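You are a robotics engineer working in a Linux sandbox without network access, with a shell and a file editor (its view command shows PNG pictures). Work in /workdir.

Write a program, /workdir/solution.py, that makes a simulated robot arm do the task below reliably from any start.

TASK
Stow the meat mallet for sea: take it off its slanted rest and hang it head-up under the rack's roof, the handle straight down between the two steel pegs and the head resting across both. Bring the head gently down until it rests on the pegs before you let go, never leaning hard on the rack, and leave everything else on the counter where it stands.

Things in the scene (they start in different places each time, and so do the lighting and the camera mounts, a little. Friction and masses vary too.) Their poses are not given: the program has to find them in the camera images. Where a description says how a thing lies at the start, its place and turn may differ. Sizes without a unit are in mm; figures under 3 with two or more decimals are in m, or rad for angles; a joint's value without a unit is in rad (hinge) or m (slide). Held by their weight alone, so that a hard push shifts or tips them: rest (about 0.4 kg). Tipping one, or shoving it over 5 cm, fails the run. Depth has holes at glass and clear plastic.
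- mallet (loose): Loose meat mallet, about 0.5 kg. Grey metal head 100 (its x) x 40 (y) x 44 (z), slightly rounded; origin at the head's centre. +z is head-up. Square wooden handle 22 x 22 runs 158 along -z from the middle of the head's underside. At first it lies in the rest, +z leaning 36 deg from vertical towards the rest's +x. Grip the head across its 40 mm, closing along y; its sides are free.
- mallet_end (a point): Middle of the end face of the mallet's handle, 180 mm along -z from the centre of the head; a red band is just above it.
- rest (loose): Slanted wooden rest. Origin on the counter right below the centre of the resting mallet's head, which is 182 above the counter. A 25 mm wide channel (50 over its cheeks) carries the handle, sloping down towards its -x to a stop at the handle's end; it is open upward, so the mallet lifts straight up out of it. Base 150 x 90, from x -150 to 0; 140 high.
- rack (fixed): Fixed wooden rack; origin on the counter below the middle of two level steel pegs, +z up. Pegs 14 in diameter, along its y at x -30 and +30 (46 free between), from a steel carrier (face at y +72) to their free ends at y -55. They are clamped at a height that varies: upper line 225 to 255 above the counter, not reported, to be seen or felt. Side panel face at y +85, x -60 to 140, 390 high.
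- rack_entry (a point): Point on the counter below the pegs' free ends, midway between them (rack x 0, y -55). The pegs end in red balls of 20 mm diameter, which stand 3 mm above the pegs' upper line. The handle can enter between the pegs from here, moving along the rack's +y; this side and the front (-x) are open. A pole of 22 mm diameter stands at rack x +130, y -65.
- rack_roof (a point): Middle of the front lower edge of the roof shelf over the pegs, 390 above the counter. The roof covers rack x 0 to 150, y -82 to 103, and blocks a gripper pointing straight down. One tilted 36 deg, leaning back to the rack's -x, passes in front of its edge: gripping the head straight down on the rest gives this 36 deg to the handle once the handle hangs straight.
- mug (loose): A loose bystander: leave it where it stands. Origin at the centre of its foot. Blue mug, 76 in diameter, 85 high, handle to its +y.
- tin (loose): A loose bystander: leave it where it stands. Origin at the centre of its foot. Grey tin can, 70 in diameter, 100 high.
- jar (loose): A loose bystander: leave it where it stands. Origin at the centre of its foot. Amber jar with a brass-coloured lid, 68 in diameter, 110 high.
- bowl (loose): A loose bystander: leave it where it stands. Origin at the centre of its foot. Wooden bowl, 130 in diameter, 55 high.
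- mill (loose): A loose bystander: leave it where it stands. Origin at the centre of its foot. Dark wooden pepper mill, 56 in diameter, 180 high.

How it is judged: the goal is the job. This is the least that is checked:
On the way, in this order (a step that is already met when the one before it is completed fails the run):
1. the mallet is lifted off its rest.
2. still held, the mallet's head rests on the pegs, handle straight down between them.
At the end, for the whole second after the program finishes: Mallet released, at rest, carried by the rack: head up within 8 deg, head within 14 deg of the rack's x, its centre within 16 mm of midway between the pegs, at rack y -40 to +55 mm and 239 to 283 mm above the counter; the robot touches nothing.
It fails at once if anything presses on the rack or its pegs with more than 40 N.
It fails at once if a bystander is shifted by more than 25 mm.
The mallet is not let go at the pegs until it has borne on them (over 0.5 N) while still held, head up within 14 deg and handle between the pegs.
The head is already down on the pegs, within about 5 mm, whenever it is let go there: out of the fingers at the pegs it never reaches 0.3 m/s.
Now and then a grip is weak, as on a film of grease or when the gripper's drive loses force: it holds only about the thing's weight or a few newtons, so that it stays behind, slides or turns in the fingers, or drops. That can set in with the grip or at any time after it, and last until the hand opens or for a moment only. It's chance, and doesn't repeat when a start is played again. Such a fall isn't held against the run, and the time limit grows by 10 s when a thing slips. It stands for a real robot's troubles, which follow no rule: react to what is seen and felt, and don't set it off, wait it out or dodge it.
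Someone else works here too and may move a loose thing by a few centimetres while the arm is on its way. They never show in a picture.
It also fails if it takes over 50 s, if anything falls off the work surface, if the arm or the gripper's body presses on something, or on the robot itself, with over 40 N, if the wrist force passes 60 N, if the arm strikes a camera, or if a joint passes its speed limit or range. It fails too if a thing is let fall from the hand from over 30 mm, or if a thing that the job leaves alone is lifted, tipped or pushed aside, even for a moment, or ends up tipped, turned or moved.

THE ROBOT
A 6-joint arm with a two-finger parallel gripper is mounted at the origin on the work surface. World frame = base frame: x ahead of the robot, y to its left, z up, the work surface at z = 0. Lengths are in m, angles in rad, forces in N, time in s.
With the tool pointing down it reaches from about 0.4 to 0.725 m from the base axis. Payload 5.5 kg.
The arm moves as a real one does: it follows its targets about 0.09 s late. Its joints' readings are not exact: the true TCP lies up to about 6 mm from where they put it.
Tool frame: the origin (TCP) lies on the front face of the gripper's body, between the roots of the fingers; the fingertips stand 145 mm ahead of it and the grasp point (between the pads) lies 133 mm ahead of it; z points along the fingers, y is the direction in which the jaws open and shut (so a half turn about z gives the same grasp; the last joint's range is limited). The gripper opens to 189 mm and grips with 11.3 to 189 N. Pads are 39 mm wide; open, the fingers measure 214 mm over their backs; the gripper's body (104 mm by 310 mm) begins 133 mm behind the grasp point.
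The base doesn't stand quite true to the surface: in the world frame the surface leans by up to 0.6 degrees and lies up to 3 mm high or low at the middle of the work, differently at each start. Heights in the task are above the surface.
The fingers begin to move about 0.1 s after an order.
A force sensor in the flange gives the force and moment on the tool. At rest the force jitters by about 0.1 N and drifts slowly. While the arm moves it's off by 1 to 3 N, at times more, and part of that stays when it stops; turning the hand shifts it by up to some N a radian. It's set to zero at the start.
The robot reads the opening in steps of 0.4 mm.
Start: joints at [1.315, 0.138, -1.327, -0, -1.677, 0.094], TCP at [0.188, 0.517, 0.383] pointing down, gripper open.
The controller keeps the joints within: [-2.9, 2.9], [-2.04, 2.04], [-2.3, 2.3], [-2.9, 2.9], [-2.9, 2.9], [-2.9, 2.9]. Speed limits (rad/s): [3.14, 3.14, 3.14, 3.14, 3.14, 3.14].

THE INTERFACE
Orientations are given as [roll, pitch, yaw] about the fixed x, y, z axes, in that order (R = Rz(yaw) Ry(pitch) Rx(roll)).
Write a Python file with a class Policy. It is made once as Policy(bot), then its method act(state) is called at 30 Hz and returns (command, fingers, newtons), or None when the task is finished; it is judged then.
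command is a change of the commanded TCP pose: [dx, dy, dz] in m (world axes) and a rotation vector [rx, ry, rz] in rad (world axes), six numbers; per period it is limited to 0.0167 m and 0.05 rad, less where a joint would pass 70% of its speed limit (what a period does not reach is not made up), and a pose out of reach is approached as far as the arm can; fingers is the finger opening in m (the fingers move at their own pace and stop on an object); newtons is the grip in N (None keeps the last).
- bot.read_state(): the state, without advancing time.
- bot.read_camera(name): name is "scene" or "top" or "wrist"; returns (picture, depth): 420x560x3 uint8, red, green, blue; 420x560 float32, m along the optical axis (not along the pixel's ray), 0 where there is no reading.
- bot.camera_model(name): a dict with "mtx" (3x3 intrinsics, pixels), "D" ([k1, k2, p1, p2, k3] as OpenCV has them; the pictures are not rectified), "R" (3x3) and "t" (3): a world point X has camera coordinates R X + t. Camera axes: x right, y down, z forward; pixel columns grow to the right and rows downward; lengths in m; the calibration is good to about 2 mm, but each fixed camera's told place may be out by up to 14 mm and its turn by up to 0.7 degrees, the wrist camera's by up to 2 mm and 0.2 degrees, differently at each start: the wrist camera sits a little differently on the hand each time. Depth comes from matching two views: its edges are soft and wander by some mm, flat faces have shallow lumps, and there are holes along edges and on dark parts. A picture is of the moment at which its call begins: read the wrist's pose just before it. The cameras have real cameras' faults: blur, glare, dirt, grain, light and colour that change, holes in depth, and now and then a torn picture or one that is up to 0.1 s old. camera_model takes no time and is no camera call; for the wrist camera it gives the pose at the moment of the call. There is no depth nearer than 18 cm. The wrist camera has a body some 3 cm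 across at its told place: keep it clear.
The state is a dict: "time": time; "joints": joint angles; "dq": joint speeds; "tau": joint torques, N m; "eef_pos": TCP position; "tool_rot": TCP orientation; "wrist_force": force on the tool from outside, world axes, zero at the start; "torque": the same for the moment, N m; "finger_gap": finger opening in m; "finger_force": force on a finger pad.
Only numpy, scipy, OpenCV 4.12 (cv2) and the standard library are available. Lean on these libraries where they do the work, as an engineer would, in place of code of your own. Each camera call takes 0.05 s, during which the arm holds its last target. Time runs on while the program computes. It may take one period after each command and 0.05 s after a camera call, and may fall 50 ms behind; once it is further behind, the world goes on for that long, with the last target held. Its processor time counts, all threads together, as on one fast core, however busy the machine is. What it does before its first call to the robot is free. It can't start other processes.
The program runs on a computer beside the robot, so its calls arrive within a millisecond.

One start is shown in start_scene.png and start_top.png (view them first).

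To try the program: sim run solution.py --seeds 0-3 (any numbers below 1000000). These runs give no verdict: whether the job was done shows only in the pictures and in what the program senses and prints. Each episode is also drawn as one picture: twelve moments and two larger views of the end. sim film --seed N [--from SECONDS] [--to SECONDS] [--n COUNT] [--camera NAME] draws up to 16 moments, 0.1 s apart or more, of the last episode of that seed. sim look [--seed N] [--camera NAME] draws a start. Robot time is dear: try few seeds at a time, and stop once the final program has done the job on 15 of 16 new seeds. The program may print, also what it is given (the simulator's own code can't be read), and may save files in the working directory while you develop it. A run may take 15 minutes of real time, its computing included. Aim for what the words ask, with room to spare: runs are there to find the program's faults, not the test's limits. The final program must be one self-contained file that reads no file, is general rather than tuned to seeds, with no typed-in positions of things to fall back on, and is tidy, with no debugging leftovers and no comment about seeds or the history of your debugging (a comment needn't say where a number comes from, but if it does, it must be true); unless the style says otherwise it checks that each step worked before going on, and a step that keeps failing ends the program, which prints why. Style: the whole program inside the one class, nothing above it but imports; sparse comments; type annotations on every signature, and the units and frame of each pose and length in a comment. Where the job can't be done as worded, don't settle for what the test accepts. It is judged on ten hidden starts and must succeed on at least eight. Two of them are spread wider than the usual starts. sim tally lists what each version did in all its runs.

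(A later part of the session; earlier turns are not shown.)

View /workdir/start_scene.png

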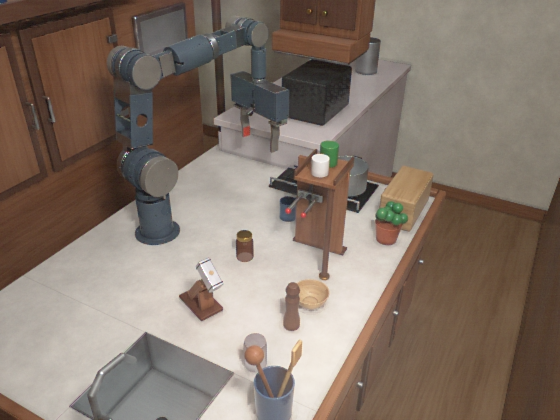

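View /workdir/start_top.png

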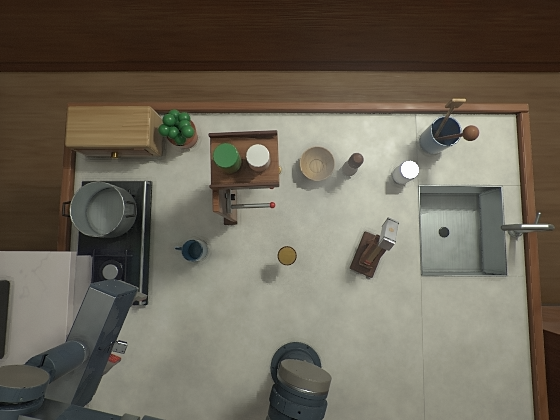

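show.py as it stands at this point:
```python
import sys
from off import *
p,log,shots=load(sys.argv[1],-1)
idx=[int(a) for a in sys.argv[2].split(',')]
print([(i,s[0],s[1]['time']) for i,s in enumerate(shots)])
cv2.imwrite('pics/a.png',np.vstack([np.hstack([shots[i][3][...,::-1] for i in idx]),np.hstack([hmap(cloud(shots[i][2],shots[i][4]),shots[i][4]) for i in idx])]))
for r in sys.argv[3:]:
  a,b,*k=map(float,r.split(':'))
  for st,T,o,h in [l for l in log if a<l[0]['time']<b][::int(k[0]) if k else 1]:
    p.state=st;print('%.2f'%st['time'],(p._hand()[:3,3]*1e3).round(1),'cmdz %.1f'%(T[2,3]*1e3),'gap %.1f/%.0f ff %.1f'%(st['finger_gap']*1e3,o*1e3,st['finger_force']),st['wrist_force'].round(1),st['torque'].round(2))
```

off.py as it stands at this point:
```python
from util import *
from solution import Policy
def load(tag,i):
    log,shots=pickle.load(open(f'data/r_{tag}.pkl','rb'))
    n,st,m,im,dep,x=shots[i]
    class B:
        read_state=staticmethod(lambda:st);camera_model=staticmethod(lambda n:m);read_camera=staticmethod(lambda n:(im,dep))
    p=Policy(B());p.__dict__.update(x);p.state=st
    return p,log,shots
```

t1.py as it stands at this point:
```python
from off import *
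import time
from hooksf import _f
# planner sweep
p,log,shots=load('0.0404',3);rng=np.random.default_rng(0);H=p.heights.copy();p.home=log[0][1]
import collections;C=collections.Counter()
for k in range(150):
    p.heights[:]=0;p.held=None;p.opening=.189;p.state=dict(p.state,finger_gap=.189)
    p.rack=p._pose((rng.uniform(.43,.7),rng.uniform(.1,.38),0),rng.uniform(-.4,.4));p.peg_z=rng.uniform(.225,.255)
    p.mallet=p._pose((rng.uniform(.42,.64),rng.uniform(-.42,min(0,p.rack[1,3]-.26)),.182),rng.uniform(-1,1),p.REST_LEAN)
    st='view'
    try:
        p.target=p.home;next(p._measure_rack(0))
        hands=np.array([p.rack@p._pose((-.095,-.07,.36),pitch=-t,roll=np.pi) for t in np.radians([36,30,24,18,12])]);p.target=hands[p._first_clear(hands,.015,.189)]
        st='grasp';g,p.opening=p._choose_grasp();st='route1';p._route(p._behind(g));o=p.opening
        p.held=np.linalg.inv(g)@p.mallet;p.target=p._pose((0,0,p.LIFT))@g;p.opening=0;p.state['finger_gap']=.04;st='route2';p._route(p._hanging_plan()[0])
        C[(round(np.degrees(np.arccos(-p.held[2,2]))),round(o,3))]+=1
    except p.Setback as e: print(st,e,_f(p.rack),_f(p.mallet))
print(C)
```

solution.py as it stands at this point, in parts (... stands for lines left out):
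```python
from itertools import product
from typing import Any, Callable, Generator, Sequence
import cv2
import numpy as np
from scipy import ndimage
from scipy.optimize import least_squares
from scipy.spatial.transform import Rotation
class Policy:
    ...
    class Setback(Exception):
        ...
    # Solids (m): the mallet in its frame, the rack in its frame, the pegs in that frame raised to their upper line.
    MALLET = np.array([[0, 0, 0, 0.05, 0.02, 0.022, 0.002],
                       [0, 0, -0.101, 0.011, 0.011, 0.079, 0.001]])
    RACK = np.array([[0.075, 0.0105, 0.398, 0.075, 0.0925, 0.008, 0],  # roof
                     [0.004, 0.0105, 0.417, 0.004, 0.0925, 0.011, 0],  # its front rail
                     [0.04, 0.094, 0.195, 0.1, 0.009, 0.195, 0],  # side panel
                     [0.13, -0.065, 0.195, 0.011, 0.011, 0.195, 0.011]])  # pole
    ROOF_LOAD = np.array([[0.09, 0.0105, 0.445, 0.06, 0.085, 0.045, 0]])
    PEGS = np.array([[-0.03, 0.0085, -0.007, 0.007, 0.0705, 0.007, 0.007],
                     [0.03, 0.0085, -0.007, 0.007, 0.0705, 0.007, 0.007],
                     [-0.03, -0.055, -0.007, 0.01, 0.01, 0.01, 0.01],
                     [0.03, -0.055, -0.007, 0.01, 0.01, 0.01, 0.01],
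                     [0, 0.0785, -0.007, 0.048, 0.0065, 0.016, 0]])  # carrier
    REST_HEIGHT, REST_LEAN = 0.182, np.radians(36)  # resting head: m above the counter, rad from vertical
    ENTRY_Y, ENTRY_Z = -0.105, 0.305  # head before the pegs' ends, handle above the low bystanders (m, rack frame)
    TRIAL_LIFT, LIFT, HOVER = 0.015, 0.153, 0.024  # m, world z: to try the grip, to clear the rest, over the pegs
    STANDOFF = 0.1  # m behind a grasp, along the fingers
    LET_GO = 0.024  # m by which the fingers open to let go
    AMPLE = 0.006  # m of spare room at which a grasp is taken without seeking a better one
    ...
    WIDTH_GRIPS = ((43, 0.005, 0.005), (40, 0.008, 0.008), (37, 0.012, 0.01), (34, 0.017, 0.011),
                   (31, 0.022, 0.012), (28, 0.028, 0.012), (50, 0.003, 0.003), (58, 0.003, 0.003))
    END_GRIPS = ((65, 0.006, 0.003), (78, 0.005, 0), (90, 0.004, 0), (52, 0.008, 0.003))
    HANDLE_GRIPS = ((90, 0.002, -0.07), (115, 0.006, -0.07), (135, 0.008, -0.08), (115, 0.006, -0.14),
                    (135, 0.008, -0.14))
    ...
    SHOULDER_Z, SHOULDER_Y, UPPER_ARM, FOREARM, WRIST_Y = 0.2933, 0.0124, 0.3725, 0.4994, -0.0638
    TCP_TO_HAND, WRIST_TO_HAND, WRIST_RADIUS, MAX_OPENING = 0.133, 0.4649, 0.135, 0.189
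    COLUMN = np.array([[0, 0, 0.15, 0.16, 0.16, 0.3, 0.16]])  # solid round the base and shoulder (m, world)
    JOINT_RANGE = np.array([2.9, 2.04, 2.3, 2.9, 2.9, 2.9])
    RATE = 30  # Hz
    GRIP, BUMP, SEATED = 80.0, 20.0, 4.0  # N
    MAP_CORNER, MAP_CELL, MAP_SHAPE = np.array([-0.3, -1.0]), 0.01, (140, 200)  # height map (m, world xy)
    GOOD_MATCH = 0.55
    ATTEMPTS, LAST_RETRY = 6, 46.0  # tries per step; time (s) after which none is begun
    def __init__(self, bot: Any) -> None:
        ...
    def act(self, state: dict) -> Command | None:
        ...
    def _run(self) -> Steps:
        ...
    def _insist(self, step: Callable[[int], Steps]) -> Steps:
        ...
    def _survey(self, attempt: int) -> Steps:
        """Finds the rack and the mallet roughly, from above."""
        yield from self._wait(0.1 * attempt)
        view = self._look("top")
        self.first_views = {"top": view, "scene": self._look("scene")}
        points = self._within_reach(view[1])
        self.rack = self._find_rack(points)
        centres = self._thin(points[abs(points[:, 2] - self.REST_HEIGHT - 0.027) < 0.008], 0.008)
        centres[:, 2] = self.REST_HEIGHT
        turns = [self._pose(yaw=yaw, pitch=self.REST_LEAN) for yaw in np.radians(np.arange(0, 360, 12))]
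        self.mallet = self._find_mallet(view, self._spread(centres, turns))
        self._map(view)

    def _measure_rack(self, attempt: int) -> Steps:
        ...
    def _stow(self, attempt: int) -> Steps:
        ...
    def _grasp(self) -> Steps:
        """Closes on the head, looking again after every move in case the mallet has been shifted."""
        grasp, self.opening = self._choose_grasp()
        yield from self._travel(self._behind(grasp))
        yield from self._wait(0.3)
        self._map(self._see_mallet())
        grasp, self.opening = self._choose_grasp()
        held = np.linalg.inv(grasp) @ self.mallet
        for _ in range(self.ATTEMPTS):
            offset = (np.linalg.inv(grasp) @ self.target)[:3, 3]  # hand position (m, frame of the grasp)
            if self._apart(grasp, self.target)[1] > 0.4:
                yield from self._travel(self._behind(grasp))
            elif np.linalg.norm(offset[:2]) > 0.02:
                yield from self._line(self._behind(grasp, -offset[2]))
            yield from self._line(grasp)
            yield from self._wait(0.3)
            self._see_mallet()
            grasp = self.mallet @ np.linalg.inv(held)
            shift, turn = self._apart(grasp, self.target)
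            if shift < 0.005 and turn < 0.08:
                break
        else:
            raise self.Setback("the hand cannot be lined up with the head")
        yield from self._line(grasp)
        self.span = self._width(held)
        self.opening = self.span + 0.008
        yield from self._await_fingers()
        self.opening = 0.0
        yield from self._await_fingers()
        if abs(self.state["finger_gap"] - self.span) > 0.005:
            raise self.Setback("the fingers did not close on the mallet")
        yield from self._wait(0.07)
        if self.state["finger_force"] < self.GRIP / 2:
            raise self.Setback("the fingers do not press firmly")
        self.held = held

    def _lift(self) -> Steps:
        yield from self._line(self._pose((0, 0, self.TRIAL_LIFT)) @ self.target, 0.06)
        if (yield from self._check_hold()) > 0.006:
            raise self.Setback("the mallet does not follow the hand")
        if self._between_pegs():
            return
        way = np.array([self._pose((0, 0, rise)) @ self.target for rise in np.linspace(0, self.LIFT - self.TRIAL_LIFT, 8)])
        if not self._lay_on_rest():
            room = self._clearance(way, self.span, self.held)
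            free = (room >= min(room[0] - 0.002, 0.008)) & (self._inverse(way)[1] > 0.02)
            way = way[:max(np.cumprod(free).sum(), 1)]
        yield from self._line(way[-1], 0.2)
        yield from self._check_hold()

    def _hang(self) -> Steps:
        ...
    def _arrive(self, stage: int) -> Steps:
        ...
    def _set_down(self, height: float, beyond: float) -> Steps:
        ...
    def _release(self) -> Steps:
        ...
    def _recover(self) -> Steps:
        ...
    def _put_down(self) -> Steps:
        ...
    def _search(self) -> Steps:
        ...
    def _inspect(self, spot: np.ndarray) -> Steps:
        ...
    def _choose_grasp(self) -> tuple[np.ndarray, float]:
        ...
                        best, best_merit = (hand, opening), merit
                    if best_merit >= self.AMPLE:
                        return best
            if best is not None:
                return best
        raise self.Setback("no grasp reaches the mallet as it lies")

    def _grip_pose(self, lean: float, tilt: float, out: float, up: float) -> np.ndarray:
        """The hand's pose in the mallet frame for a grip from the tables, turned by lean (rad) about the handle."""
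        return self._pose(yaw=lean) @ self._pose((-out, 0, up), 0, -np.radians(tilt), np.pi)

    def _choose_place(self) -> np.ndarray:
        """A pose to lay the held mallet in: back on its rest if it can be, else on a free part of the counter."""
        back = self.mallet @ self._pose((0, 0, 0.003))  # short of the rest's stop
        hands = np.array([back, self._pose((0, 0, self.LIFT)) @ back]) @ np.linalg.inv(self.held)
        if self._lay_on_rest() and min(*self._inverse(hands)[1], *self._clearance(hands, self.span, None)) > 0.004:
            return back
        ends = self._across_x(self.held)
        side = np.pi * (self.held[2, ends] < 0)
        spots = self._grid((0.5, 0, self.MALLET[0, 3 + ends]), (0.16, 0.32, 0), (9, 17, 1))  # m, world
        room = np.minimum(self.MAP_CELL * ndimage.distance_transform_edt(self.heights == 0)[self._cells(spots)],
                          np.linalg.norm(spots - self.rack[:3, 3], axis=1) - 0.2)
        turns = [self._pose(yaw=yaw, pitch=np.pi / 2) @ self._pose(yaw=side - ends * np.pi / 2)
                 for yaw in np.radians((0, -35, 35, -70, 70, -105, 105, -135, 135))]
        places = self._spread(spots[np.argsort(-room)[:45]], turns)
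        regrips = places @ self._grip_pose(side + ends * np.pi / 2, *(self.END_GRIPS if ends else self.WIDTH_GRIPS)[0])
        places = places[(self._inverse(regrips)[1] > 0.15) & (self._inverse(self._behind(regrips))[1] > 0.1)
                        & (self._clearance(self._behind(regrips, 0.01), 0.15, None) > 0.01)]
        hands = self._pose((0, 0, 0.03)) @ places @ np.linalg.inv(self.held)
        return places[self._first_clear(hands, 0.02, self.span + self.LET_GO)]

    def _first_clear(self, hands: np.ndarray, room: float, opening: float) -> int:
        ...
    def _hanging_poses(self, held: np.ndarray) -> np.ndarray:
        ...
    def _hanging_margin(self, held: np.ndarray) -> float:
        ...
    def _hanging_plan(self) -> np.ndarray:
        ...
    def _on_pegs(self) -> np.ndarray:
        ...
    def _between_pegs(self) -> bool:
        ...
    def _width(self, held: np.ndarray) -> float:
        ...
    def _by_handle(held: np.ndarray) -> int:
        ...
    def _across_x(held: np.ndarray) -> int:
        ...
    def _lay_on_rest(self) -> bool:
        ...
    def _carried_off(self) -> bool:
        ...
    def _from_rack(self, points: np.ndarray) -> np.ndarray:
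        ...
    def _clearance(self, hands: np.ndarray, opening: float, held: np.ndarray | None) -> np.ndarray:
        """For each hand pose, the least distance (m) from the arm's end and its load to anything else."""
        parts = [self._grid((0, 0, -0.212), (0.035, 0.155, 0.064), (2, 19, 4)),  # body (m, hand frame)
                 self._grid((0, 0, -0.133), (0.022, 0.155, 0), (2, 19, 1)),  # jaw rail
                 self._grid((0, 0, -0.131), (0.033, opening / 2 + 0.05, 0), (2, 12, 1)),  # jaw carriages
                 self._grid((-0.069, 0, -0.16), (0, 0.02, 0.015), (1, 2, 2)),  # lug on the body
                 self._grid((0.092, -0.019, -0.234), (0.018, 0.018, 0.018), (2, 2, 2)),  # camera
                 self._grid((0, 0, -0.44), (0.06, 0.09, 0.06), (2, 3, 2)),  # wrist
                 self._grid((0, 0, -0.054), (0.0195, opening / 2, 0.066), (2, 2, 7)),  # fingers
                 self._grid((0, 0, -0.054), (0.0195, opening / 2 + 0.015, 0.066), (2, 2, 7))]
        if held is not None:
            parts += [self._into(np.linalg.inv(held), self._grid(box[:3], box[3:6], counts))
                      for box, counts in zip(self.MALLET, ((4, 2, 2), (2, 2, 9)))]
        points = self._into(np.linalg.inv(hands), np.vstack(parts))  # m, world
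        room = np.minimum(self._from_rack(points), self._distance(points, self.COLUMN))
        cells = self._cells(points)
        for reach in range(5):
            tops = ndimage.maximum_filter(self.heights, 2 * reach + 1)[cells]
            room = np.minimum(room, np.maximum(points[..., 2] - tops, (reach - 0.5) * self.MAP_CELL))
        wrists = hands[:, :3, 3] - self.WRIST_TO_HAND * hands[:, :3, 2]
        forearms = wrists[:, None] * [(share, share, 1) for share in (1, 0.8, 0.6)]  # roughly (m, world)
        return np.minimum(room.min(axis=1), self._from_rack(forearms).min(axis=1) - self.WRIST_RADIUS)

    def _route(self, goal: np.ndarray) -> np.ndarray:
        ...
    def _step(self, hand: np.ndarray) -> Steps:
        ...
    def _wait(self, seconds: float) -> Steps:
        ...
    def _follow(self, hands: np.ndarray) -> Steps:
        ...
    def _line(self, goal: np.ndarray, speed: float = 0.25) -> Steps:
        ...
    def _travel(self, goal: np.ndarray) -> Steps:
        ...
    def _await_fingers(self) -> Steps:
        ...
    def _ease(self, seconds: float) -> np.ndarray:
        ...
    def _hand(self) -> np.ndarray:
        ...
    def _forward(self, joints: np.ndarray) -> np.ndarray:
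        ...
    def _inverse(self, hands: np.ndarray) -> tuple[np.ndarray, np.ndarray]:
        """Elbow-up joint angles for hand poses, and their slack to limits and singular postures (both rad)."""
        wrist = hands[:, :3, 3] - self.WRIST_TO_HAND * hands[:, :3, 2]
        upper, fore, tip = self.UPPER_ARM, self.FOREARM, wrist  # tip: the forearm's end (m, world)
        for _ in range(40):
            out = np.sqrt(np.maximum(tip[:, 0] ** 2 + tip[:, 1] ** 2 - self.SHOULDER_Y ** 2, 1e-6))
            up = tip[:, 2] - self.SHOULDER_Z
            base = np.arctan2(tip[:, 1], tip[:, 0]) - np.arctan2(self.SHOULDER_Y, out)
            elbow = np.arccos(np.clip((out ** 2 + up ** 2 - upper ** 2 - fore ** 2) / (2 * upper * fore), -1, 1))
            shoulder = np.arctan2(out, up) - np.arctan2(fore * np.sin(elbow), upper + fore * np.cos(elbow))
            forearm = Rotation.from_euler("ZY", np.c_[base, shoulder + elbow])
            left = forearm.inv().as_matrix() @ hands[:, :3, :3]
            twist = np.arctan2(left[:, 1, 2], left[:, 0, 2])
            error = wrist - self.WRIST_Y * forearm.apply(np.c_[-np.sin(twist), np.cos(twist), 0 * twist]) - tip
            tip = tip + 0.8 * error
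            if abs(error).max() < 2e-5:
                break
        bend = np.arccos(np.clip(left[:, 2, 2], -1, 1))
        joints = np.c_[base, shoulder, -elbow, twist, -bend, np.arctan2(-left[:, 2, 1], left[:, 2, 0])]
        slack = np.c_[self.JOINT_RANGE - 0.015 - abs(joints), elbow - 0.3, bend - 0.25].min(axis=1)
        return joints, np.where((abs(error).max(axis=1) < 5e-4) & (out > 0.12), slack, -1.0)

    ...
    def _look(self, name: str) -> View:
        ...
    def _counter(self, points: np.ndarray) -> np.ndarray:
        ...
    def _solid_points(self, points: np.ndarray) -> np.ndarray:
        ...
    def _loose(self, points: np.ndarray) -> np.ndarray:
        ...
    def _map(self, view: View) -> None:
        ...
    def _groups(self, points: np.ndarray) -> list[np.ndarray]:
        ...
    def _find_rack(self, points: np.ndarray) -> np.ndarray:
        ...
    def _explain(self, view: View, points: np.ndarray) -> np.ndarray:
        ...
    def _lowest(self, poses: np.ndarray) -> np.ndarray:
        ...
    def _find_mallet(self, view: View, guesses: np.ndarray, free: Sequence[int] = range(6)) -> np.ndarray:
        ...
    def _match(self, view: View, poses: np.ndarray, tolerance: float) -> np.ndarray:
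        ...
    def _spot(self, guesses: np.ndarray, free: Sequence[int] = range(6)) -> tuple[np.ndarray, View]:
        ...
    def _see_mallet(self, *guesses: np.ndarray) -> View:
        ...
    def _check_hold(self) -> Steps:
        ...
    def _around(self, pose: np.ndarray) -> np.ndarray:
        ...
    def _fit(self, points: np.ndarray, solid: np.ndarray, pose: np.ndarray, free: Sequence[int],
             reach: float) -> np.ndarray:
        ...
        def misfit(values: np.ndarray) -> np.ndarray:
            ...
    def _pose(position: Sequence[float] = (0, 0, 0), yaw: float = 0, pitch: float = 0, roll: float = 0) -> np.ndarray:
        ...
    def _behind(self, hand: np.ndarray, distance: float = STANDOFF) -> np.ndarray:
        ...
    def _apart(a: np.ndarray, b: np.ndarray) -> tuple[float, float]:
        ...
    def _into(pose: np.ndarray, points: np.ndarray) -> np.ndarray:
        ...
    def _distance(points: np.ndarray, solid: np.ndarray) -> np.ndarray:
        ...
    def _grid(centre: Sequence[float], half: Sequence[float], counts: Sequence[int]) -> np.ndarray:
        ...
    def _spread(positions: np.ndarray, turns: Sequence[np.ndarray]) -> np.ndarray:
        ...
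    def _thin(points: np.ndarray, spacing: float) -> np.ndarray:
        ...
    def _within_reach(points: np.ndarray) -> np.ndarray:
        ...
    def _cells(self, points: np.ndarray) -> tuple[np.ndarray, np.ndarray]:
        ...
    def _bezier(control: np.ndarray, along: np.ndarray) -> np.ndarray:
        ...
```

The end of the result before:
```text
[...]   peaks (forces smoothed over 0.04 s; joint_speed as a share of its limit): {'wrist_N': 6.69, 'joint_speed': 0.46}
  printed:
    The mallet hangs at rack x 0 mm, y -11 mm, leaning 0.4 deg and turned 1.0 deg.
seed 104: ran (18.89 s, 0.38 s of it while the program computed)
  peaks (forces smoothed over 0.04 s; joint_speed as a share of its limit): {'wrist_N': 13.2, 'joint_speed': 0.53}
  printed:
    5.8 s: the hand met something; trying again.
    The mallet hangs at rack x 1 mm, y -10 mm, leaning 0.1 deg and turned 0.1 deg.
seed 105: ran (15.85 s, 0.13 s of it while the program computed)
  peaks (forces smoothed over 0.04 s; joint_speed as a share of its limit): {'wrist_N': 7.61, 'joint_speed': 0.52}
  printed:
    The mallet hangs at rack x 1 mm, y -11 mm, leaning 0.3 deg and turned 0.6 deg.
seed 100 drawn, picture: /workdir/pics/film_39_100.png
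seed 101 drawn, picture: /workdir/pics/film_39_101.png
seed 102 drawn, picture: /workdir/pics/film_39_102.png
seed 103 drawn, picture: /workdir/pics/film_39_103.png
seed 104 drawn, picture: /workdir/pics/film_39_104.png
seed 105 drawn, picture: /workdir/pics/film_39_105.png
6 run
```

```bash
cd /workdir; sim film --seed 104 --from 3.2 --to 6.5 --n 12 --camera wrist; cp $(ls -t pics/*.png | head -1) pics/b.png; cat solution.py hooks.py > dev.py; sim run dev.py --seeds 104-104 | tee o.txt; python3 show.py $(grep -o 'tag .*' o.txt | cut -d' ' -f2) 3 4.3:6.2
```

View /workdir/pics/b.png

```text
picture: /workdir/pics/part_0_104.png
seed 104: ran (17.32 s, 0.44 s of it while the program computed)
  peaks (forces smoothed over 0.04 s; joint_speed as a share of its limit): {'wrist_N': 13.24, 'joint_speed': 0.54}
  printed:
     0.05  mallet [ 564.7 -154.1  180.5] [-2.4 36.7  3.8] [93.6 95.4 96.3 95.6]
     2.45 rack [495.  101.1  -0.6] [-0.5  0.5 -9. ] peg 238.7 coarse [486.7 109.    0. ] [ 0.   0.  -9.3]
     5.00  mallet [ 574.4 -158.1  180.8] [-0.  36.6  5.5] [93.1 99.5 93.1 93. ]
     6.08  mallet [ 575.  -158.3  180.9] [ 0.5 36.6  6. ] [99.2 99.3 99.3 99.4]
     7.66  grip [-11.9   0.   10.2] [180. -37.   0.] [99.3 99.3 99.3 99.3] ff 80 [-0.8 -1.  -6.7]
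     9.01  grip [-11.9   0.   10.2] [180. -37.   0.] [99.3 99.3 99.3 99.3] ff 80 [-0.8 -0.5 -6. ]
    10.94  grip [-11.9   0.   10.2] [180. -37.   0.] [99.2 99.3 99.3 99.3] ff 80 [-0.7 -0.9 -5.5]
    12.53  grip [-11.8   0.   10.2] [180. -37.   0.] [99.3 99.3 99.3 99.3] ff 80 [-0.9 -0.6 -5.3]
    14.47 down [ 0.6 -9.7  1.5] [ 0.  -0.1  0. ] F [-1.7 -0.5  6.8] max 6.8 margin 7.5 q3 -2.21
    14.68  grip [-11.9   0.   10.2] [180. -37.   0.] [99.4 99.4 99.4 99.4] ff 80 [-2.8 -0.8  1.9]
    15.93 HUNG [ 0.9 -9.6  1.2] [-0.4 -0.   0.8] [99.  99.2 99.2 99.2]
    The mallet hangs at rack x 1 mm, y -10 mm, leaning 0.4 deg and turned 0.8 deg.
    tag 0.0191
seed 104 drawn, picture: /workdir/pics/film_40_104.png
1 run
[(0, 'top', 0.0), (1, 'scene', 0.05), (2, 'wrist', 2.45), (3, 'wrist', 5.0), (4, 'wrist', 6.075), (5, 'wrist', 7.6583), (6, 'wrist', 9.0083), (7, 'wrist', 10.9417), (8, 'wrist', 12.525), (9, 'wrist', 14.675), (10, 'wrist', 15.925)]
4.33 [ 543.3 -197.3  333.1] cmdz 314.2 gap 139.9/140 ff 0.0 [-0.2 -3.8 -1. ] [-0.22 -0.08 -0.  ]
4.37 [ 547.9 -196.1  326.6] cmdz 309.9 gap 139.9/140 ff 0.0 [ 0.3 -4.2 -1.4] [-0.18 -0.12 -0.01]
4.40 [ 552.  -194.   320.6] cmdz 306.2 gap 139.9/140 ff 0.0 [ 1.2 -4.3 -2.1] [-0.11 -0.17 -0.02]
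4.43 [ 555.8 -191.   315.5] cmdz 303.3 gap 139.9/140 ff 0.0 [-0.1 -3.6 -4.2] [-0.1  -0.04  0.02]
4.47 [ 559.7 -187.2  311.9] cmdz 300.9 gap 139.9/140 ff 0.0 [ 1.  -3.3 -3.7] [ 0.02 -0.06  0.01]
4.50 [ 563.5 -183.   309.6] cmdz 299.1 gap 139.9/140 ff 0.0 [ 2.  -3.  -1.3] [ 0.04 -0.35  0.02]
4.53 [ 566.6 -178.7  307.7] cmdz 297.8 gap 139.9/140 ff 0.0 [ 1.3 -0.4  0.2] [ 0.15 -0.21  0.02]
4.57 [ 568.6 -174.3  305.8] cmdz 296.8 gap 139.9/140 ff 0.0 [ 0.2 -0.5  0.1] [ 0.23 -0.14  0.01]
4.60 [ 570.  -170.3  303.7] cmdz 296.1 gap 139.9/140 ff 0.0 [0.6 0.2 0.3] [ 0.3 -0.1  0. ]
4.63 [ 570.7 -166.6  301.3] cmdz 295.7 gap 139.9/140 ff 0.0 [0.1 0.8 0.1] [ 0.34 -0.05  0.02]
4.67 [ 571.1 -163.5  299.1] cmdz 295.6 gap 139.9/140 ff 0.0 [-0.1  2.  -0.8] [ 0.37 -0.04  0.01]
4.70 [ 571.3 -161.1  297.4] cmdz 295.6 gap 139.9/140 ff 0.0 [-0.8  1.2 -2.1] [ 0.38 -0.03  0.01]
4.73 [ 571.4 -159.3  296.3] cmdz 295.6 gap 139.9/140 ff 0.0 [-0.8  1.6 -1.3] [ 0.37 -0.    0.02]
4.77 [ 571.3 -158.3  295.7] cmdz 295.6 gap 139.9/140 ff 0.0 [-1.1  0.2 -0. ] [0.3  0.02 0.01]
4.80 [ 571.3 -157.8  295.5] cmdz 295.6 gap 139.9/140 ff 0.0 [-0.3 -0.3  0.6] [0.24 0.03 0.01]
4.83 [ 571.3 -157.5  295.5] cmdz 295.6 gap 139.9/140 ff 0.0 [-0.9 -0.6  0.2] [0.18 0.04 0.01]
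4.87 [ 571.2 -157.4  295.5] cmdz 295.6 gap 139.9/140 ff 0.0 [-1.  -1.1 -0.1] [ 0.15  0.05 -0.  ]
4.90 [ 571.2 -157.3  295.6] cmdz 295.6 gap 139.9/140 ff 0.0 [-0.8 -0.9  0.3] [0.14 0.05 0.01]
4.93 [ 571.1 -157.2  295.7] cmdz 295.6 gap 139.9/140 ff 0.0 [-0.8 -0.8  0.3] [0.14 0.04 0.  ]
4.97 [ 571.1 -157.2  295.8] cmdz 295.6 gap 139.9/140 ff 0.0 [-0.6 -1.3  0.2] [0.14 0.04 0.  ]
5.00 [ 571.1 -157.1  295.8] cmdz 295.0 gap 139.9/140 ff 0.0 [-0.7 -1.1  0.3] [ 0.14  0.04 -0.01]
5.14 [ 571. -157.  296.] cmdz 293.2 gap 139.9/140 ff 0.0 [-0.8 -0.9  0.5] [0.14 0.04 0.01]
5.17 [ 571.  -156.9  295.8] cmdz 290.2 gap 139.9/140 ff 0.0 [-1.1 -1.   1.2] [0.12 0.05 0.  ]
5.21 [ 571.  -156.8  295.3] cmdz 286.1 gap 139.9/140 ff 0.0 [-0.4 -1.1  2.2] [ 0.1   0.06 -0.  ]
5.24 [ 571.1 -156.6  293.9] cmdz 281.0 gap 139.9/140 ff 0.0 [-1.3 -1.3  2.8] [0.09 0.07 0.  ]
5.28 [ 571.3 -156.3  291.5] cmdz 275.1 gap 139.9/140 ff 0.0 [-1.4 -1.5  2.9] [ 0.07  0.07 -0.  ]
5.31 [ 571.5 -155.8  288.1] cmdz 268.4 gap 139.9/140 ff 0.0 [-2.  -1.   2.6] [0.2  0.03 0.01]
5.34 [ 571.7 -155.4  283.7] cmdz 261.2 gap 139.9/140 ff 0.0 [-1.7 -1.2  2.1] [ 0.18  0.03 -0.  ]
5.38 [ 571.8 -155.2  278.3] cmdz 253.6 gap 139.9/140 ff 0.0 [-1.3 -0.5  1.7] [0.15 0.03 0.01]
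5.41 [ 571.9 -155.2  272.2] cmdz 245.8 gap 139.9/140 ff 0.0 [-0.2 -0.8  1. ] [0.13 0.04 0.01]
5.44 [ 571.9 -155.2  265.5] cmdz 238.0 gap 139.9/140 ff 0.0 [ 0.1 -0.9  1.4] [0.12 0.04 0.01]
5.47 [ 571.9 -155.3  258.2] cmdz 230.4 gap 139.9/140 ff 0.0 [-1.4 -5.1  5.5] [0.69 0.02 0.04]
5.51 [ 571.9 -155.4  250.8] cmdz 223.2 gap 139.9/140 ff 0.0 [-0.6 -1.2  0.5] [0.04 0.05 0.  ]
5.54 [ 571.9 -155.5  243.1] cmdz 216.5 gap 139.9/140 ff 0.0 [-0.4 -0.5 -0.8] [0.07 0.04 0.  ]
5.58 [ 571.9 -155.5  235.5] cmdz 210.6 gap 139.9/140 ff 0.0 [-0.3 -0.7 -0.5] [0.06 0.04 0.  ]
5.61 [ 571.8 -155.6  228.1] cmdz 205.5 gap 139.9/140 ff 0.0 [-0.9 -0.6 -1.6] [0.05 0.04 0.  ]
5.64 [ 571.7 -155.7  221.2] cmdz 201.4 gap 139.9/140 ff 0.0 [-0.8 -1.  -1.5] [ 0.03  0.04 -0.  ]
5.67 [ 571.6 -155.8  214.9] cmdz 198.4 gap 139.9/140 ff 0.0 [-1.  -1.5 -1.6] [0.01 0.05 0.  ]
5.71 [ 571.6 -155.9  209.4] cmdz 196.6 gap 139.9/140 ff 0.0 [-1.3 -0.8 -2.2] [ 0.01  0.04 -0.01]
5.74 [ 571.5 -155.9  204.9] cmdz 196.0 gap 139.9/140 ff 0.0 [-0.2 -1.4 -3.1] [0.03 0.05 0.  ]
5.78 [ 571.4 -156.1  201.4] cmdz 196.0 gap 139.9/140 ff 0.0 [-0.6 -0.5 -3. ] [ 0.02  0.05 -0.  ]
5.81 [ 571.2 -156.3  199.1] cmdz 196.0 gap 139.9/140 ff 0.0 [ 0.1 -0.4 -2.8] [0.   0.06 0.  ]
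5.84 [ 571.2 -156.6  197.7] cmdz 196.0 gap 139.9/140 ff 0.0 [-0.1 -0.6 -1.2] [0.   0.06 0.  ]
5.88 [ 571.1 -156.8  197.1] cmdz 196.0 gap 139.9/140 ff 0.0 [-0.5 -0.4 -0.7] [-0.    0.06  0.01]
5.91 [ 571.1 -157.1  196.9] cmdz 196.0 gap 139.9/140 ff 0.0 [-0.5 -0.7  0.1] [0.   0.05 0.  ]
5.94 [ 571.2 -157.3  196.8] cmdz 196.0 gap 139.9/140 ff 0.0 [-0.9 -0.7  0. ] [ 0.01  0.05 -0.01]
5.97 [ 571.2 -157.5  196.8] cmdz 196.0 gap 139.9/140 ff 0.0 [-0.7 -0.8 -0. ] [ 0.    0.03 -0.01]
6.01 [ 571.2 -157.7  196.8] cmdz 196.0 gap 139.9/140 ff 0.0 [-0.6 -0.7 -0.1] [0.01 0.04 0.  ]
6.04 [ 571.2 -157.8  196.8] cmdz 196.0 gap 139.9/140 ff 0.0 [-0.4 -0.3 -0.3] [-0.    0.05  0.  ]
6.08 [ 571.1 -157.9  196.8] cmdz 196.0 gap 139.9/140 ff 0.0 [-0.7 -0.3  0.1] [ 0.01  0.05 -0.01]
6.16 [ 571.1 -158.2  196.8] cmdz 196.1 gap 139.9/140 ff 0.0 [-0.7 -0.2 -0. ] [ 0.02  0.04 -0.01]
6.19 [ 571.1 -158.2  196.7] cmdz 196.1 gap 139.9/140 ff 0.0 [-0.3  0.   0.2] [ 0.04  0.03 -0.  ]
```

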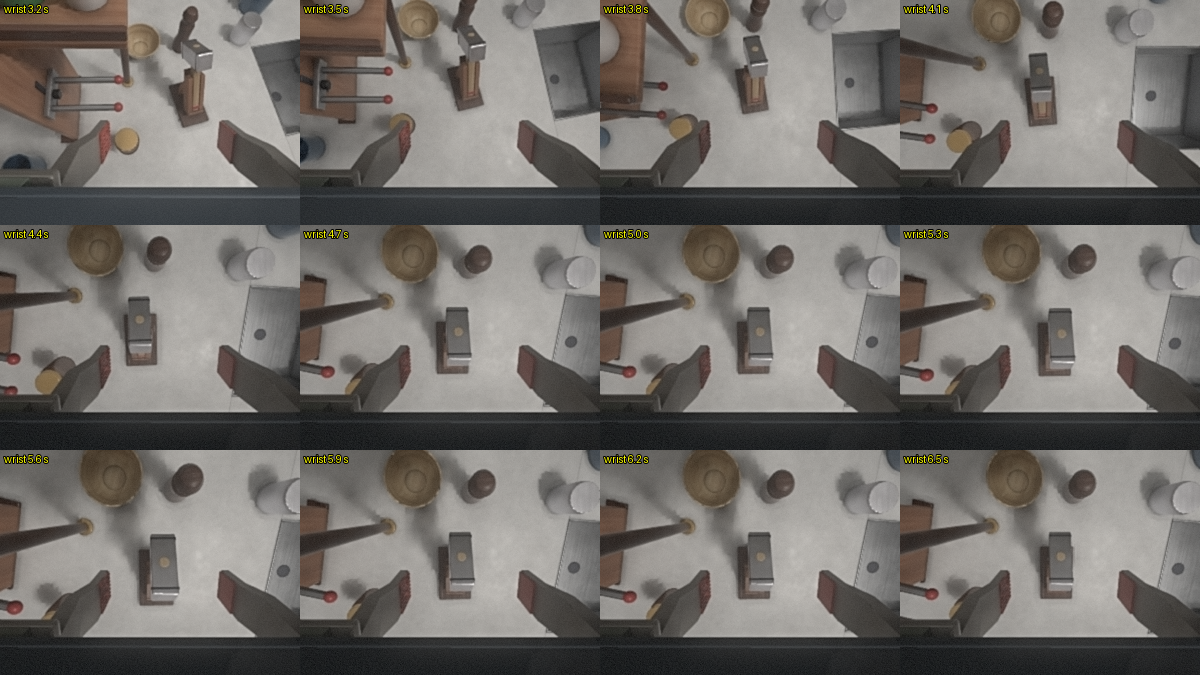

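```bash
cd /workdir; python3 - <<'E'
s=open('/workdir/solution.py').read()
def rep(a,b,n=1):
    global s
    assert s.count(a)==n,(s.count(a),a)
    s=s.replace(a,b)
def body(name,nxt,new):
    global s
    a=s.index(f"    def {name}(");b=s.index(nxt,a)
    s=s[:a]+new+s[b:]
body("_choose_grasp","    def _grip_pose",'''    def _choose_grasp(self) -> tuple[np.ndarray, np.ndarray, float]:
        """The grasp that best suits both taking the mallet as it lies and hanging it: the hand's pose, the
        mallet's pose in the hand frame once gripped, and the opening (m) to come with.

        The head is gripped across its width. Close to the rack the hand swings a little about the handle, which
        has play in the rest's channel. A fallen mallet may have to be gripped by the head's ends, the hand then
        leaning out of the rack's open side, or by the handle, only to be laid down where it is easier to take.
        """
        if self._lay_on_rest():
            lift = self._pose((0, 0, self.LIFT))
            kinds = [(0, self.WIDTH_GRIPS, swings) for swings in ((0, 3.5, -3.5, 7, -7), (11, -11), (15, -15))]
        else:
            lift = self._pose((0, 0, self.TRIAL_LIFT))
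            kinds = [(0, self.WIDTH_GRIPS, (0,)), (np.pi / 2, self.END_GRIPS, (0,)),
                     (np.pi / 2, self.HANDLE_GRIPS, (0,)), (0, self.HANDLE_GRIPS, (0,))]
        best, best_merit = None, 0.001
        for lean, grips, swings in kinds:
            for swing, row, side in product(np.radians(swings), grips, (0, np.pi)):
                grip = self._grip_pose(lean + side, *row)
                hand, held = self.mallet @ self._pose(yaw=swing) @ grip, np.linalg.inv(grip)
                way = np.vstack([np.linspace(self._behind(hand), hand, 5), np.linspace(hand, lift @ hand, 5)[1:]])
                if hand[2, 2] > -0.5 or self._inverse(way)[1].min() < 0.02:
                    continue
                hanging = self.AMPLE if self._by_handle(held) else min(self._hanging_margin(held), self.AMPLE)
                for spare in (0.1, 0.05, self.LET_GO) if hanging > best_merit else ():
                    opening = min(self._width(held) + spare, self.MAX_OPENING)
                    merit = min(hanging, 0.6 * self._clearance(way, opening, None).min())
                    if merit >= self.AMPLE:
                        return hand, held, opening
                    if merit > best_merit:
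                        best, best_merit = (hand, held, opening), merit
            if best is not None:
                return best
        raise self.Setback("no grasp reaches the mallet as it lies")

''')
rep("""        grasp, self.opening = self._choose_grasp()
        held = np.linalg.inv(grasp) @ self.mallet
""","""        grasp, held, self.opening = self._choose_grasp()
        aim = np.linalg.inv(self.mallet) @ grasp  # hand pose in the mallet frame
""")
rep("grasp, self.opening = self._choose_grasp()","grasp, _, self.opening = self._choose_grasp()")
rep("grasp = self.mallet @ np.linalg.inv(held)","grasp = self.mallet @ aim")
rep("np.linalg.norm(offset[:2]) > 0.02","np.linalg.norm(offset[:2]) > 0.008 or self._apart(grasp, self.target)[1] > 0.05")
rep("""    ROOF_LOAD = np.array([[0.09, 0.0105, 0.445, 0.06, 0.085, 0.045, 0]])""","""    ROOF_LOAD = np.array([[0.075, 0.0105, 0.41, 0.075, 0.0935, 0.02, 0],  # the space up to the rails' top
                          [0.09, 0.0105, 0.445, 0.06, 0.085, 0.045, 0]])  # the things that stand there""")
rep("(2, 19, 4))","(3, 19, 5))")
rep("""        way = np.array([self._pose((0, 0, rise)) @ self.target for rise in np.linspace(0, self.LIFT - self.TRIAL_LIFT, 8)])""","""        way = np.linspace(self.target, self._pose((0, 0, self.LIFT - self.TRIAL_LIFT)) @ self.target, 8)""")
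rep("""        self.mallet = self._find_mallet(view, self._spread(centres, turns))
        self._map(view)

    def _measure""","""        found = self._find_mallet(view, self._spread(centres, turns))
        along = found[:3, 0] * -np.sign(found[2, 0])  # down the head, which shows its turn better than its lean
        self.mallet = self._pose(found[:3, 3], np.arctan2(along[1], along[0]), self.REST_LEAN)
        self._map(view)

    def _measure""")
rep("abs(error).max() < 2e-5","abs(error).max(initial=0) < 2e-5")
rep("""        hands = self._pose((0, 0, 0.03)) @ places""","""        if not len(places):
            raise self.Setback("there is nowhere to lay the mallet")
        hands = self._pose((0, 0, 0.03)) @ places""")
rep("abs(error).max(initial=0) < 2e-5","abs(error).max() < 2e-5")
open('/workdir/solution.py','w').write(s)
E
sed -i 's/g,p.opening=p._choose/g,hh,p.opening=p._choose/; s/p.held=np.linalg.inv(g)@p.mallet/p.held=hh/' t1.py t2.py
sed -i 's/p.mallet=p._pose((rng.uniform(.42,.64),rng.uniform(-.42,min(0,p.rack\[1,3\]-.26)),.182),rng.uniform(-1,1)/p.mallet=p._pose((rng.uniform(.5,.6),p.rack[1,3]-rng.uniform(.24,.3),.182),rng.uniform(-.7,.7)/; s/rng.uniform(-.4,.4))/rng.uniform(-.25,.25))/; s/C\[(round.*/C[abs(round(np.degrees(p._apart(g@hh,p.mallet)[1])))]+=1/' t1.py; time python3 t1.py; python3 t2.py
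cat solution.py hooks.py > dev.py; sim run dev.py --seeds 104-104
```

```text
route1 there is no clear way for the arm [443.4 174.6   0. ] [  0.    0.  -12.4] [555.3 -76.4 182. ] [  0.   36.  -34.2]
Counter({0: 143, 3: 3, 7: 3})
('end', '40') 3
('end', 'FAIL grasp') 6
('end', 'FAIL route2') 2
('end', 'H>40') 19
('flat', '100') 49
('flat', 'FAIL grasp') 17
('flat', 'FAIL route2') 3
('flat', 'H>100') 21
('top', 'FAIL grasp') 2
('top', 'FAIL route3') 1
('top', 'H>100') 17
('top', 'H>40') 10
seed 104: ran (17.22 s, 0.51 s of it while the program computed)
  peaks (forces smoothed over 0.04 s; joint_speed as a share of its limit): {'wrist_N': 13.12, 'joint_speed': 0.54}
  printed:
     0.05  mallet [ 564.7 -154.1  180.5] [-2.4 36.7  3.8] [93.6 95.4 96.3 95.6]
     2.48 rack [494.9 101.2  -0.4] [-0.5  0.5 -9. ] peg 238.2 coarse [486.7 109.    0. ] [ 0.   0.  -9.3]
     4.85  mallet [ 574.4 -158.2  180.8] [ 0.5 36.6  5.9] [93.4 93.4 93.4 93.4]
     6.00  mallet [ 574.9 -157.7  181.1] [ 0.5 36.4  5.7] [99.5 99.5 99.5 99.5]
     7.58  grip [-12.2   0.   10.5] [180.  -37.3   0. ] [99.2 99.2 99.2 99.2] ff 77 [-0.5 -0.5 -6.1]
     8.93  grip [-12.3   0.   10.4] [180.  -37.2   0. ] [99.6 99.6 99.6 99.6] ff 77 [-1.  -0.5 -6.5]
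    10.85  grip [-12.1  -0.   10.5] [180.  -37.3   0. ] [99.4 99.4 99.4 99.4] ff 77 [-1.1 -1.1 -6.3]
    12.43  grip [-12.2   0.   10.5] [180.  -37.3   0. ] [99.6 99.6 99.6 99.6] ff 77 [-0.6 -0.8 -5.5]
    14.35 down [ 0.9 -9.7  1.6] [ 0.  -0.1 -0. ] F [-1.9  0.3  7.5] max 7.5 margin 7.5 q3 -2.21
    14.55  grip [-12.3   0.   10.5] [180.  -37.4   0. ] [99. 99. 99. 99.] ff 77 [-2.9 -0.8  2.1]
    15.80 HUNG [  1.  -11.1   1.3] [ 0.1  0.1 -2.9] [99.3 99.4 99.4 99.3]
    The mallet hangs at rack x 1 mm, y -11 mm, leaning 0.2 deg and turned 2.9 deg.
    tag 0.0191
seed 104 drawn, picture: /workdir/pics/film_41_104.png
1 run

real	0m11.901s
user	0m11.145s
sys	0m0.845s
```

```bash
cd /workdir; python3 show.py 0.0191 4,5,8 2.5:7.7:2 | cut -c1-110; python3 -c "
from off import *
p,log,shots=load('0.0191',5)
for st,T,o,h in log:
    p.state=st
    if np.linalg.norm(st['wrist_force'])>9: print(st['time'],st['wrist_force'],p._clearance(p._hand()[None],st['finger_gap'],None),st['joints'])
print([(round(l[0]['time'],1),round(l[0]['finger_gap']*1e3,1)) for l in log[180::20]])"
```

```text
[(0, 'top', 0.0), (1, 'scene', 0.05), (2, 'wrist', 2.4833), (3, 'wrist', 4.85), (4, 'wrist', 6.0), (5, 'wrist'
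2.72 [381.8  55.3 360.6] cmdz 360.6 gap 188.6/140 ff 0.0 [-0.9 -0.1 -0. ] [0.39 2.12 0.04]
2.78 [381.9  54.5 360.6] cmdz 362.4 gap 188.6/140 ff 0.0 [-2.3  0.4  0.9] [0.48 2.2  0.03]
2.85 [382.8  51.4 360.4] cmdz 365.4 gap 178.2/140 ff 0.0 [-0.6 -0.6 -2.7] [0.44 2.3  0.02]
2.92 [382.9  47.1 362.4] cmdz 369.4 gap 160.9/140 ff 0.0 [-1.5  1.2 -0.9] [0.55 2.17 0.07]
2.98 [381.9  40.6 365.4] cmdz 374.3 gap 145.8/140 ff 0.0 [-2.   0.2 -1.3] [0.58 2.15 0.06]
3.05 [380.8  32.5 369.6] cmdz 379.9 gap 141.3/140 ff 0.0 [-2.4 -0.7 -2. ] [0.63 2.05 0.04]
3.12 [379.7  23.  374.6] cmdz 386.1 gap 140.2/140 ff 0.0 [-2.4 -0.4  0. ] [0.68 1.97 0.02]
3.18 [378.7  12.7 380.2] cmdz 392.4 gap 140.2/140 ff 0.0 [-2.2 -0.2  0.8] [0.74 1.84 0.01]
3.25 [378.2   1.9 386.4] cmdz 398.6 gap 139.9/140 ff 0.0 [-2.3  0.6  0.2] [ 0.8   1.72 -0.02]
3.32 [378.8  -9.1 392.6] cmdz 404.4 gap 139.9/140 ff 0.0 [-2.7  1.5  1. ] [ 0.86  1.58 -0.02]
3.38 [381.1 -20.3 398.6] cmdz 409.1 gap 139.9/140 ff 0.0 [-4.   0.5  1.1] [ 0.88  1.45 -0.03]
3.45 [385.5 -31.9 404. ] cmdz 412.2 gap 139.9/140 ff 0.0 [-2.7  1.9  0.2] [ 0.96  1.25 -0.01]
3.52 [392.6 -44.3 408.3] cmdz 413.2 gap 139.9/140 ff 0.0 [-2.4  2.9 -0.4] [ 0.97  1.07 -0.01]
3.58 [402.7 -58.1 411. ] cmdz 411.7 gap 139.9/140 ff 0.0 [-0.6  0.5  0.3] [0.89 0.8  0.01]
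3.65 [415.3 -73.5 411.2] cmdz 407.8 gap 139.9/140 ff 0.0 [-1.4 -0.   1.6] [0.73 0.5  0.02]
3.72 [429.2 -89.7 409. ] cmdz 401.8 gap 139.9/140 ff 0.0 [1.5 0.1 2. ] [0.57 0.31 0.02]
3.78 [ 443.4 -106.2  404.5] cmdz 393.9 gap 139.9/140 ff 0.0 [0.1 0.1 2.5] [0.42 0.19 0.01]
3.85 [ 457.6 -122.5  398.1] cmdz 384.2 gap 139.9/140 ff 0.0 [ 0.9 -0.6  2.9] [ 0.26  0.13 -0.  ]
3.92 [ 471.6 -138.   389.8] cmdz 373.0 gap 139.9/140 ff 0.0 [ 0.3 -2.2  1. ] [ 0.08 -0.07  0.  ]
3.98 [ 484.2 -151.7  379.7] cmdz 360.5 gap 139.9/140 ff 0.0 [ 1.  -3.2  0.9] [-0.07 -0.04  0.  ]
4.05 [ 496.6 -163.2  368.2] cmdz 347.4 gap 139.9/140 ff 0.0 [ 0.4 -2.9 -1. ] [-0.19  0.1   0.  ]
4.12 [ 509.9 -172.1  355.6] cmdz 334.4 gap 139.9/140 ff 0.0 [-0.6 -2.5 -0.8] [-0.31 -0.03  0.  ]
4.18 [ 522.6 -177.5  342.5] cmdz 322.7 gap 139.9/140 ff 0.0 [-2.6 -2.7  0. ] [-0.37 -0.06 -0.01]
4.25 [ 534.1 -179.4  329.8] cmdz 312.9 gap 139.9/140 ff 0.0 [-0.5 -3.8 -0.5] [-0.35 -0.1   0.  ]
4.32 [ 544.  -179.   318.5] cmdz 305.2 gap 139.9/140 ff 0.0 [-1.2 -2.2 -2.4] [-0.35 -0.06 -0.02]
4.38 [ 552.3 -177.1  309.5] cmdz 299.8 gap 139.9/140 ff 0.0 [-0.4 -2.5 -2.2] [-0.26 -0.06  0.01]
4.45 [ 559.5 -173.5  303.4] cmdz 296.6 gap 139.9/140 ff 0.0 [ 0.4 -1.4 -1.9] [-0.1  -0.11 -0.01]
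4.52 [ 564.9 -170.1  299.6] cmdz 295.5 gap 139.9/140 ff 0.0 [-0.1 -0.5 -1.3] [-0.04 -0.1  -0.01]
4.58 [ 568.1 -167.7  297.6] cmdz 295.5 gap 139.9/140 ff 0.0 [ 0.8  0.  -1.2] [-0.02 -0.09 -0.01]
4.65 [ 569.4 -166.5  297. ] cmdz 295.5 gap 139.9/140 ff 0.0 [-0.5 -0.2 -0.5] [-0.06  0.01  0.  ]
4.72 [ 569.7 -166.   296.8] cmdz 295.5 gap 139.9/140 ff 0.0 [-1.4 -0.7 -0.1] [-0.1   0.06  0.  ]
4.78 [ 569.8 -165.7  296.7] cmdz 295.5 gap 139.9/140 ff 0.0 [-0.9 -1.   0.6] [-0.12  0.07 -0.  ]
4.85 [ 570.  -165.4  296.6] cmdz 294.9 gap 139.9/140 ff 0.0 [-1.2 -1.1  0.3] [-0.11  0.07 -0.  ]
5.10 [ 570.3 -165.1  296.3] cmdz 290.1 gap 139.9/140 ff 0.0 [-1.7 -1.  -0.1] [-0.1   0.16  0.01]
5.17 [ 571.7 -165.3  295.5] cmdz 280.9 gap 139.9/140 ff 0.0 [-0.6 -0.9  5.2] [-0.13 -0.06 -0.01]
5.23 [ 572.2 -165.1  288.7] cmdz 268.3 gap 139.9/140 ff 0.0 [-0.7 -0.5  3. ] [-0.14  0.01 -0.03]
5.30 [ 572.2 -164.6  278.1] cmdz 253.5 gap 139.9/140 ff 0.0 [-2.1 -1.8  1.1] [-0.13  0.08 -0.  ]
5.37 [ 572.3 -163.9  265. ] cmdz 238.0 gap 139.9/140 ff 0.0 [-1.4 -1.9  0.6] [-0.13  0.06 -0.  ]
5.43 [ 572.5 -162.9  250.2] cmdz 223.2 gap 139.9/140 ff 0.0 [-0.5 -1.1 -0.2] [-0.13  0.05  0.  ]
5.50 [ 572.6 -162.   235. ] cmdz 210.6 gap 139.9/140 ff 0.0 [-0.3 -0.5 -0.7] [-0.14  0.04 -0.  ]
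5.57 [ 572.6 -161.1  220.7] cmdz 201.4 gap 139.9/140 ff 0.0 [-0.4 -1.3 -2.1] [-0.14  0.03  0.  ]
5.63 [ 572.6 -160.4  209. ] cmdz 196.6 gap 139.9/140 ff 0.0 [ 0.  -0.5 -2.2] [-0.15  0.03  0.01]
5.70 [ 572.4 -159.9  200.9] cmdz 196.0 gap 139.9/140 ff 0.0 [-0.9 -0.9 -2.5] [-0.15  0.    0.  ]
5.77 [ 571.9 -159.6  196.8] cmdz 196.0 gap 139.9/140 ff 0.0 [-0.8 -0.5 -2.4] [-0.15  0.02  0.  ]
5.83 [ 571.7 -159.5  196.1] cmdz 196.0 gap 139.9/140 ff 0.0 [-0.4 -0.7 -0. ] [-0.15  0.04  0.  ]
5.90 [ 571.6 -159.4  196.3] cmdz 196.0 gap 139.9/140 ff 0.0 [-0.2 -0.3  0.6] [-0.14  0.03  0.  ]
5.97 [ 571.6 -159.4  196.5] cmdz 196.0 gap 139.9/140 ff 0.0 [-0.7 -0.1 -0.2] [-0.15  0.02  0.  ]
6.08 [ 571.4 -159.4  196.6] cmdz 196.1 gap 139.9/140 ff 0.0 [-0.4 -0.6  0.3] [-0.15  0.02  0.  ]
6.15 [ 571.3 -159.4  196.6] cmdz 196.3 gap 139.9/140 ff 0.0 [-0.6 -0.3 -0.1] [-0.15  0.02 -0.01]
6.22 [ 571.4 -159.2  196.7] cmdz 196.3 gap 139.9/48 ff 0.0 [-0.7 -0.4 -0.1] [-0.13  0.04  0.  ]
6.28 [ 571.5 -159.1  196.8] cmdz 196.3 gap 139.9/48 ff 0.0 [-0.5 -0.7  0. ] [-0.13  0.04  0.  ]
6.35 [ 571.5 -159.   196.9] cmdz 196.3 gap 129.9/48 ff 0.0 [-0.7 -0.4  0.3] [-0.14  0.04 -0.01]
6.42 [ 571.4 -159.   196.8] cmdz 196.3 gap 112.2/48 ff 0.0 [-0.7 -0.3  0.3] [-0.15  0.04 -0.01]
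6.48 [ 571.4 -159.   196.8] cmdz 196.3 gap 93.0/48 ff 0.0 [-0.8 -0.3  0.1] [-0.15  0.04 -0.01]
6.55 [ 571.4 -159.   196.8] cmdz 196.3 gap 73.1/48 ff 0.0 [-0.7 -0.3  0.5] [-0.16  0.04 -0.01]
6.62 [ 571.4 -159.   196.7] cmdz 196.3 gap 55.4/48 ff 0.0 [-0.8 -0.7  0.4] [-0.15  0.05 -0.  ]
6.68 [ 571.4 -158.9  196.7] cmdz 196.3 gap 49.8/0 ff 0.0 [-0.6 -0.5  0.4] [-0.15  0.04 -0.01]
6.75 [ 571.4 -159.   196.8] cmdz 196.3 gap 48.3/0 ff 0.0 [-0.4 -0.4  0.4] [-0.15  0.04 -0.01]
6.82 [ 571.4 -158.9  196.7] cmdz 196.3 gap 44.6/0 ff 0.0 [-0.6 -0.5  0.3] [-0.16  0.04 -0.01]
6.88 [ 571.5 -158.8  196.7] cmdz 196.3 gap 40.6/0 ff 77.3 [-1.1 -2.2  1.7] [-0.64  0.13 -0.02]
6.95 [ 571.5 -158.8  196.7] cmdz 196.3 gap 40.6/0 ff 77.3 [-1.  -1.8  1.9] [-0.67  0.13 -0.02]
7.02 [ 571.5 -158.8  196.7] cmdz 197.3 gap 40.6/0 ff 77.3 [-0.9 -2.1  1.8] [-0.66  0.14 -0.01]
7.08 [ 571.5 -158.8  196.8] cmdz 200.0 gap 40.6/0 ff 77.3 [-1.  -1.6  2.1] [-0.66  0.14 -0.01]
7.15 [ 571.4 -158.8  196.8] cmdz 203.8 gap 40.6/0 ff 77.3 [ 1.1 -2.4  2.4] [-0.78 -0.41 -0.01]
7.22 [ 570.1 -158.5  197.6] cmdz 207.5 gap 40.6/0 ff 77.3 [-1.  -0.1 -8.9] [-0.08  0.09  0.02]
7.28 [ 569.  -158.3  201.3] cmdz 210.3 gap 40.6/0 ff 77.3 [-2.7 -0.6 -7.7] [-0.22  0.23  0.01]
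7.35 [ 569.6 -158.3  205.8] cmdz 211.3 gap 40.6/0 ff 77.3 [-0.7 -0.9 -5.5] [-0.18  0.04  0.01]
7.42 [ 570.3 -158.5  209.1] cmdz 211.3 gap 40.6/0 ff 77.3 [-0.8 -0.7 -5.3] [-0.2   0.01 -0.  ]
7.48 [ 570.8 -158.7  210.7] cmdz 211.3 gap 40.6/0 ff 77.3 [-0.5 -0.8 -5.5] [-0.21  0.03  0.01]
7.55 [ 571.  -158.7  211.4] cmdz 211.3 gap 40.6/0 ff 77.3 [-0.7 -0.8 -6.1] [-0.2   0.03  0.  ]
7.67 [ 571.2 -158.8  211.9] cmdz 212.5 gap 40.6/0 ff 77.3 [-0.8 -0.8 -6.7] [-0.21  0.04  0.  ]
9.3833 [  2.8971  -2.7583 -10.0188] [0.0406] [-0.214   0.3568 -0.7818  0.0475 -1.9849 -0.3247]
9.4167 [  0.2119  -2.6629 -15.5956] [0.0449] [-0.2112  0.3469 -0.7805  0.0475 -1.9868 -0.3162]
9.45 [ 4.8856 -1.8226 -7.7353] [0.0513] [-0.2075  0.3312 -0.782   0.0475 -1.9865 -0.3059]
10.4167 [-0.7176 -0.5361 -9.5106] [0.0293] [ 0.326  -0.8114 -2.0744 -0.2831 -1.346   0.4723]
10.45 [-0.554  -0.3931 -9.1411] [0.03] [ 0.3531 -0.8239 -2.0951 -0.2991 -1.3379  0.5016]
[(6.7, 49.8), (7.3, 40.6), (8.1, 40.6), (8.7, 40.6), (9.4, 40.6), (10.1, 40.6), (10.8, 40.6), (11.5, 40.6), (12.2, 40.6), (12.9, 40.6), (13.6, 40.6), (14.2, 40.6), (14.9, 63.5), (15.6, 63.8)]
```

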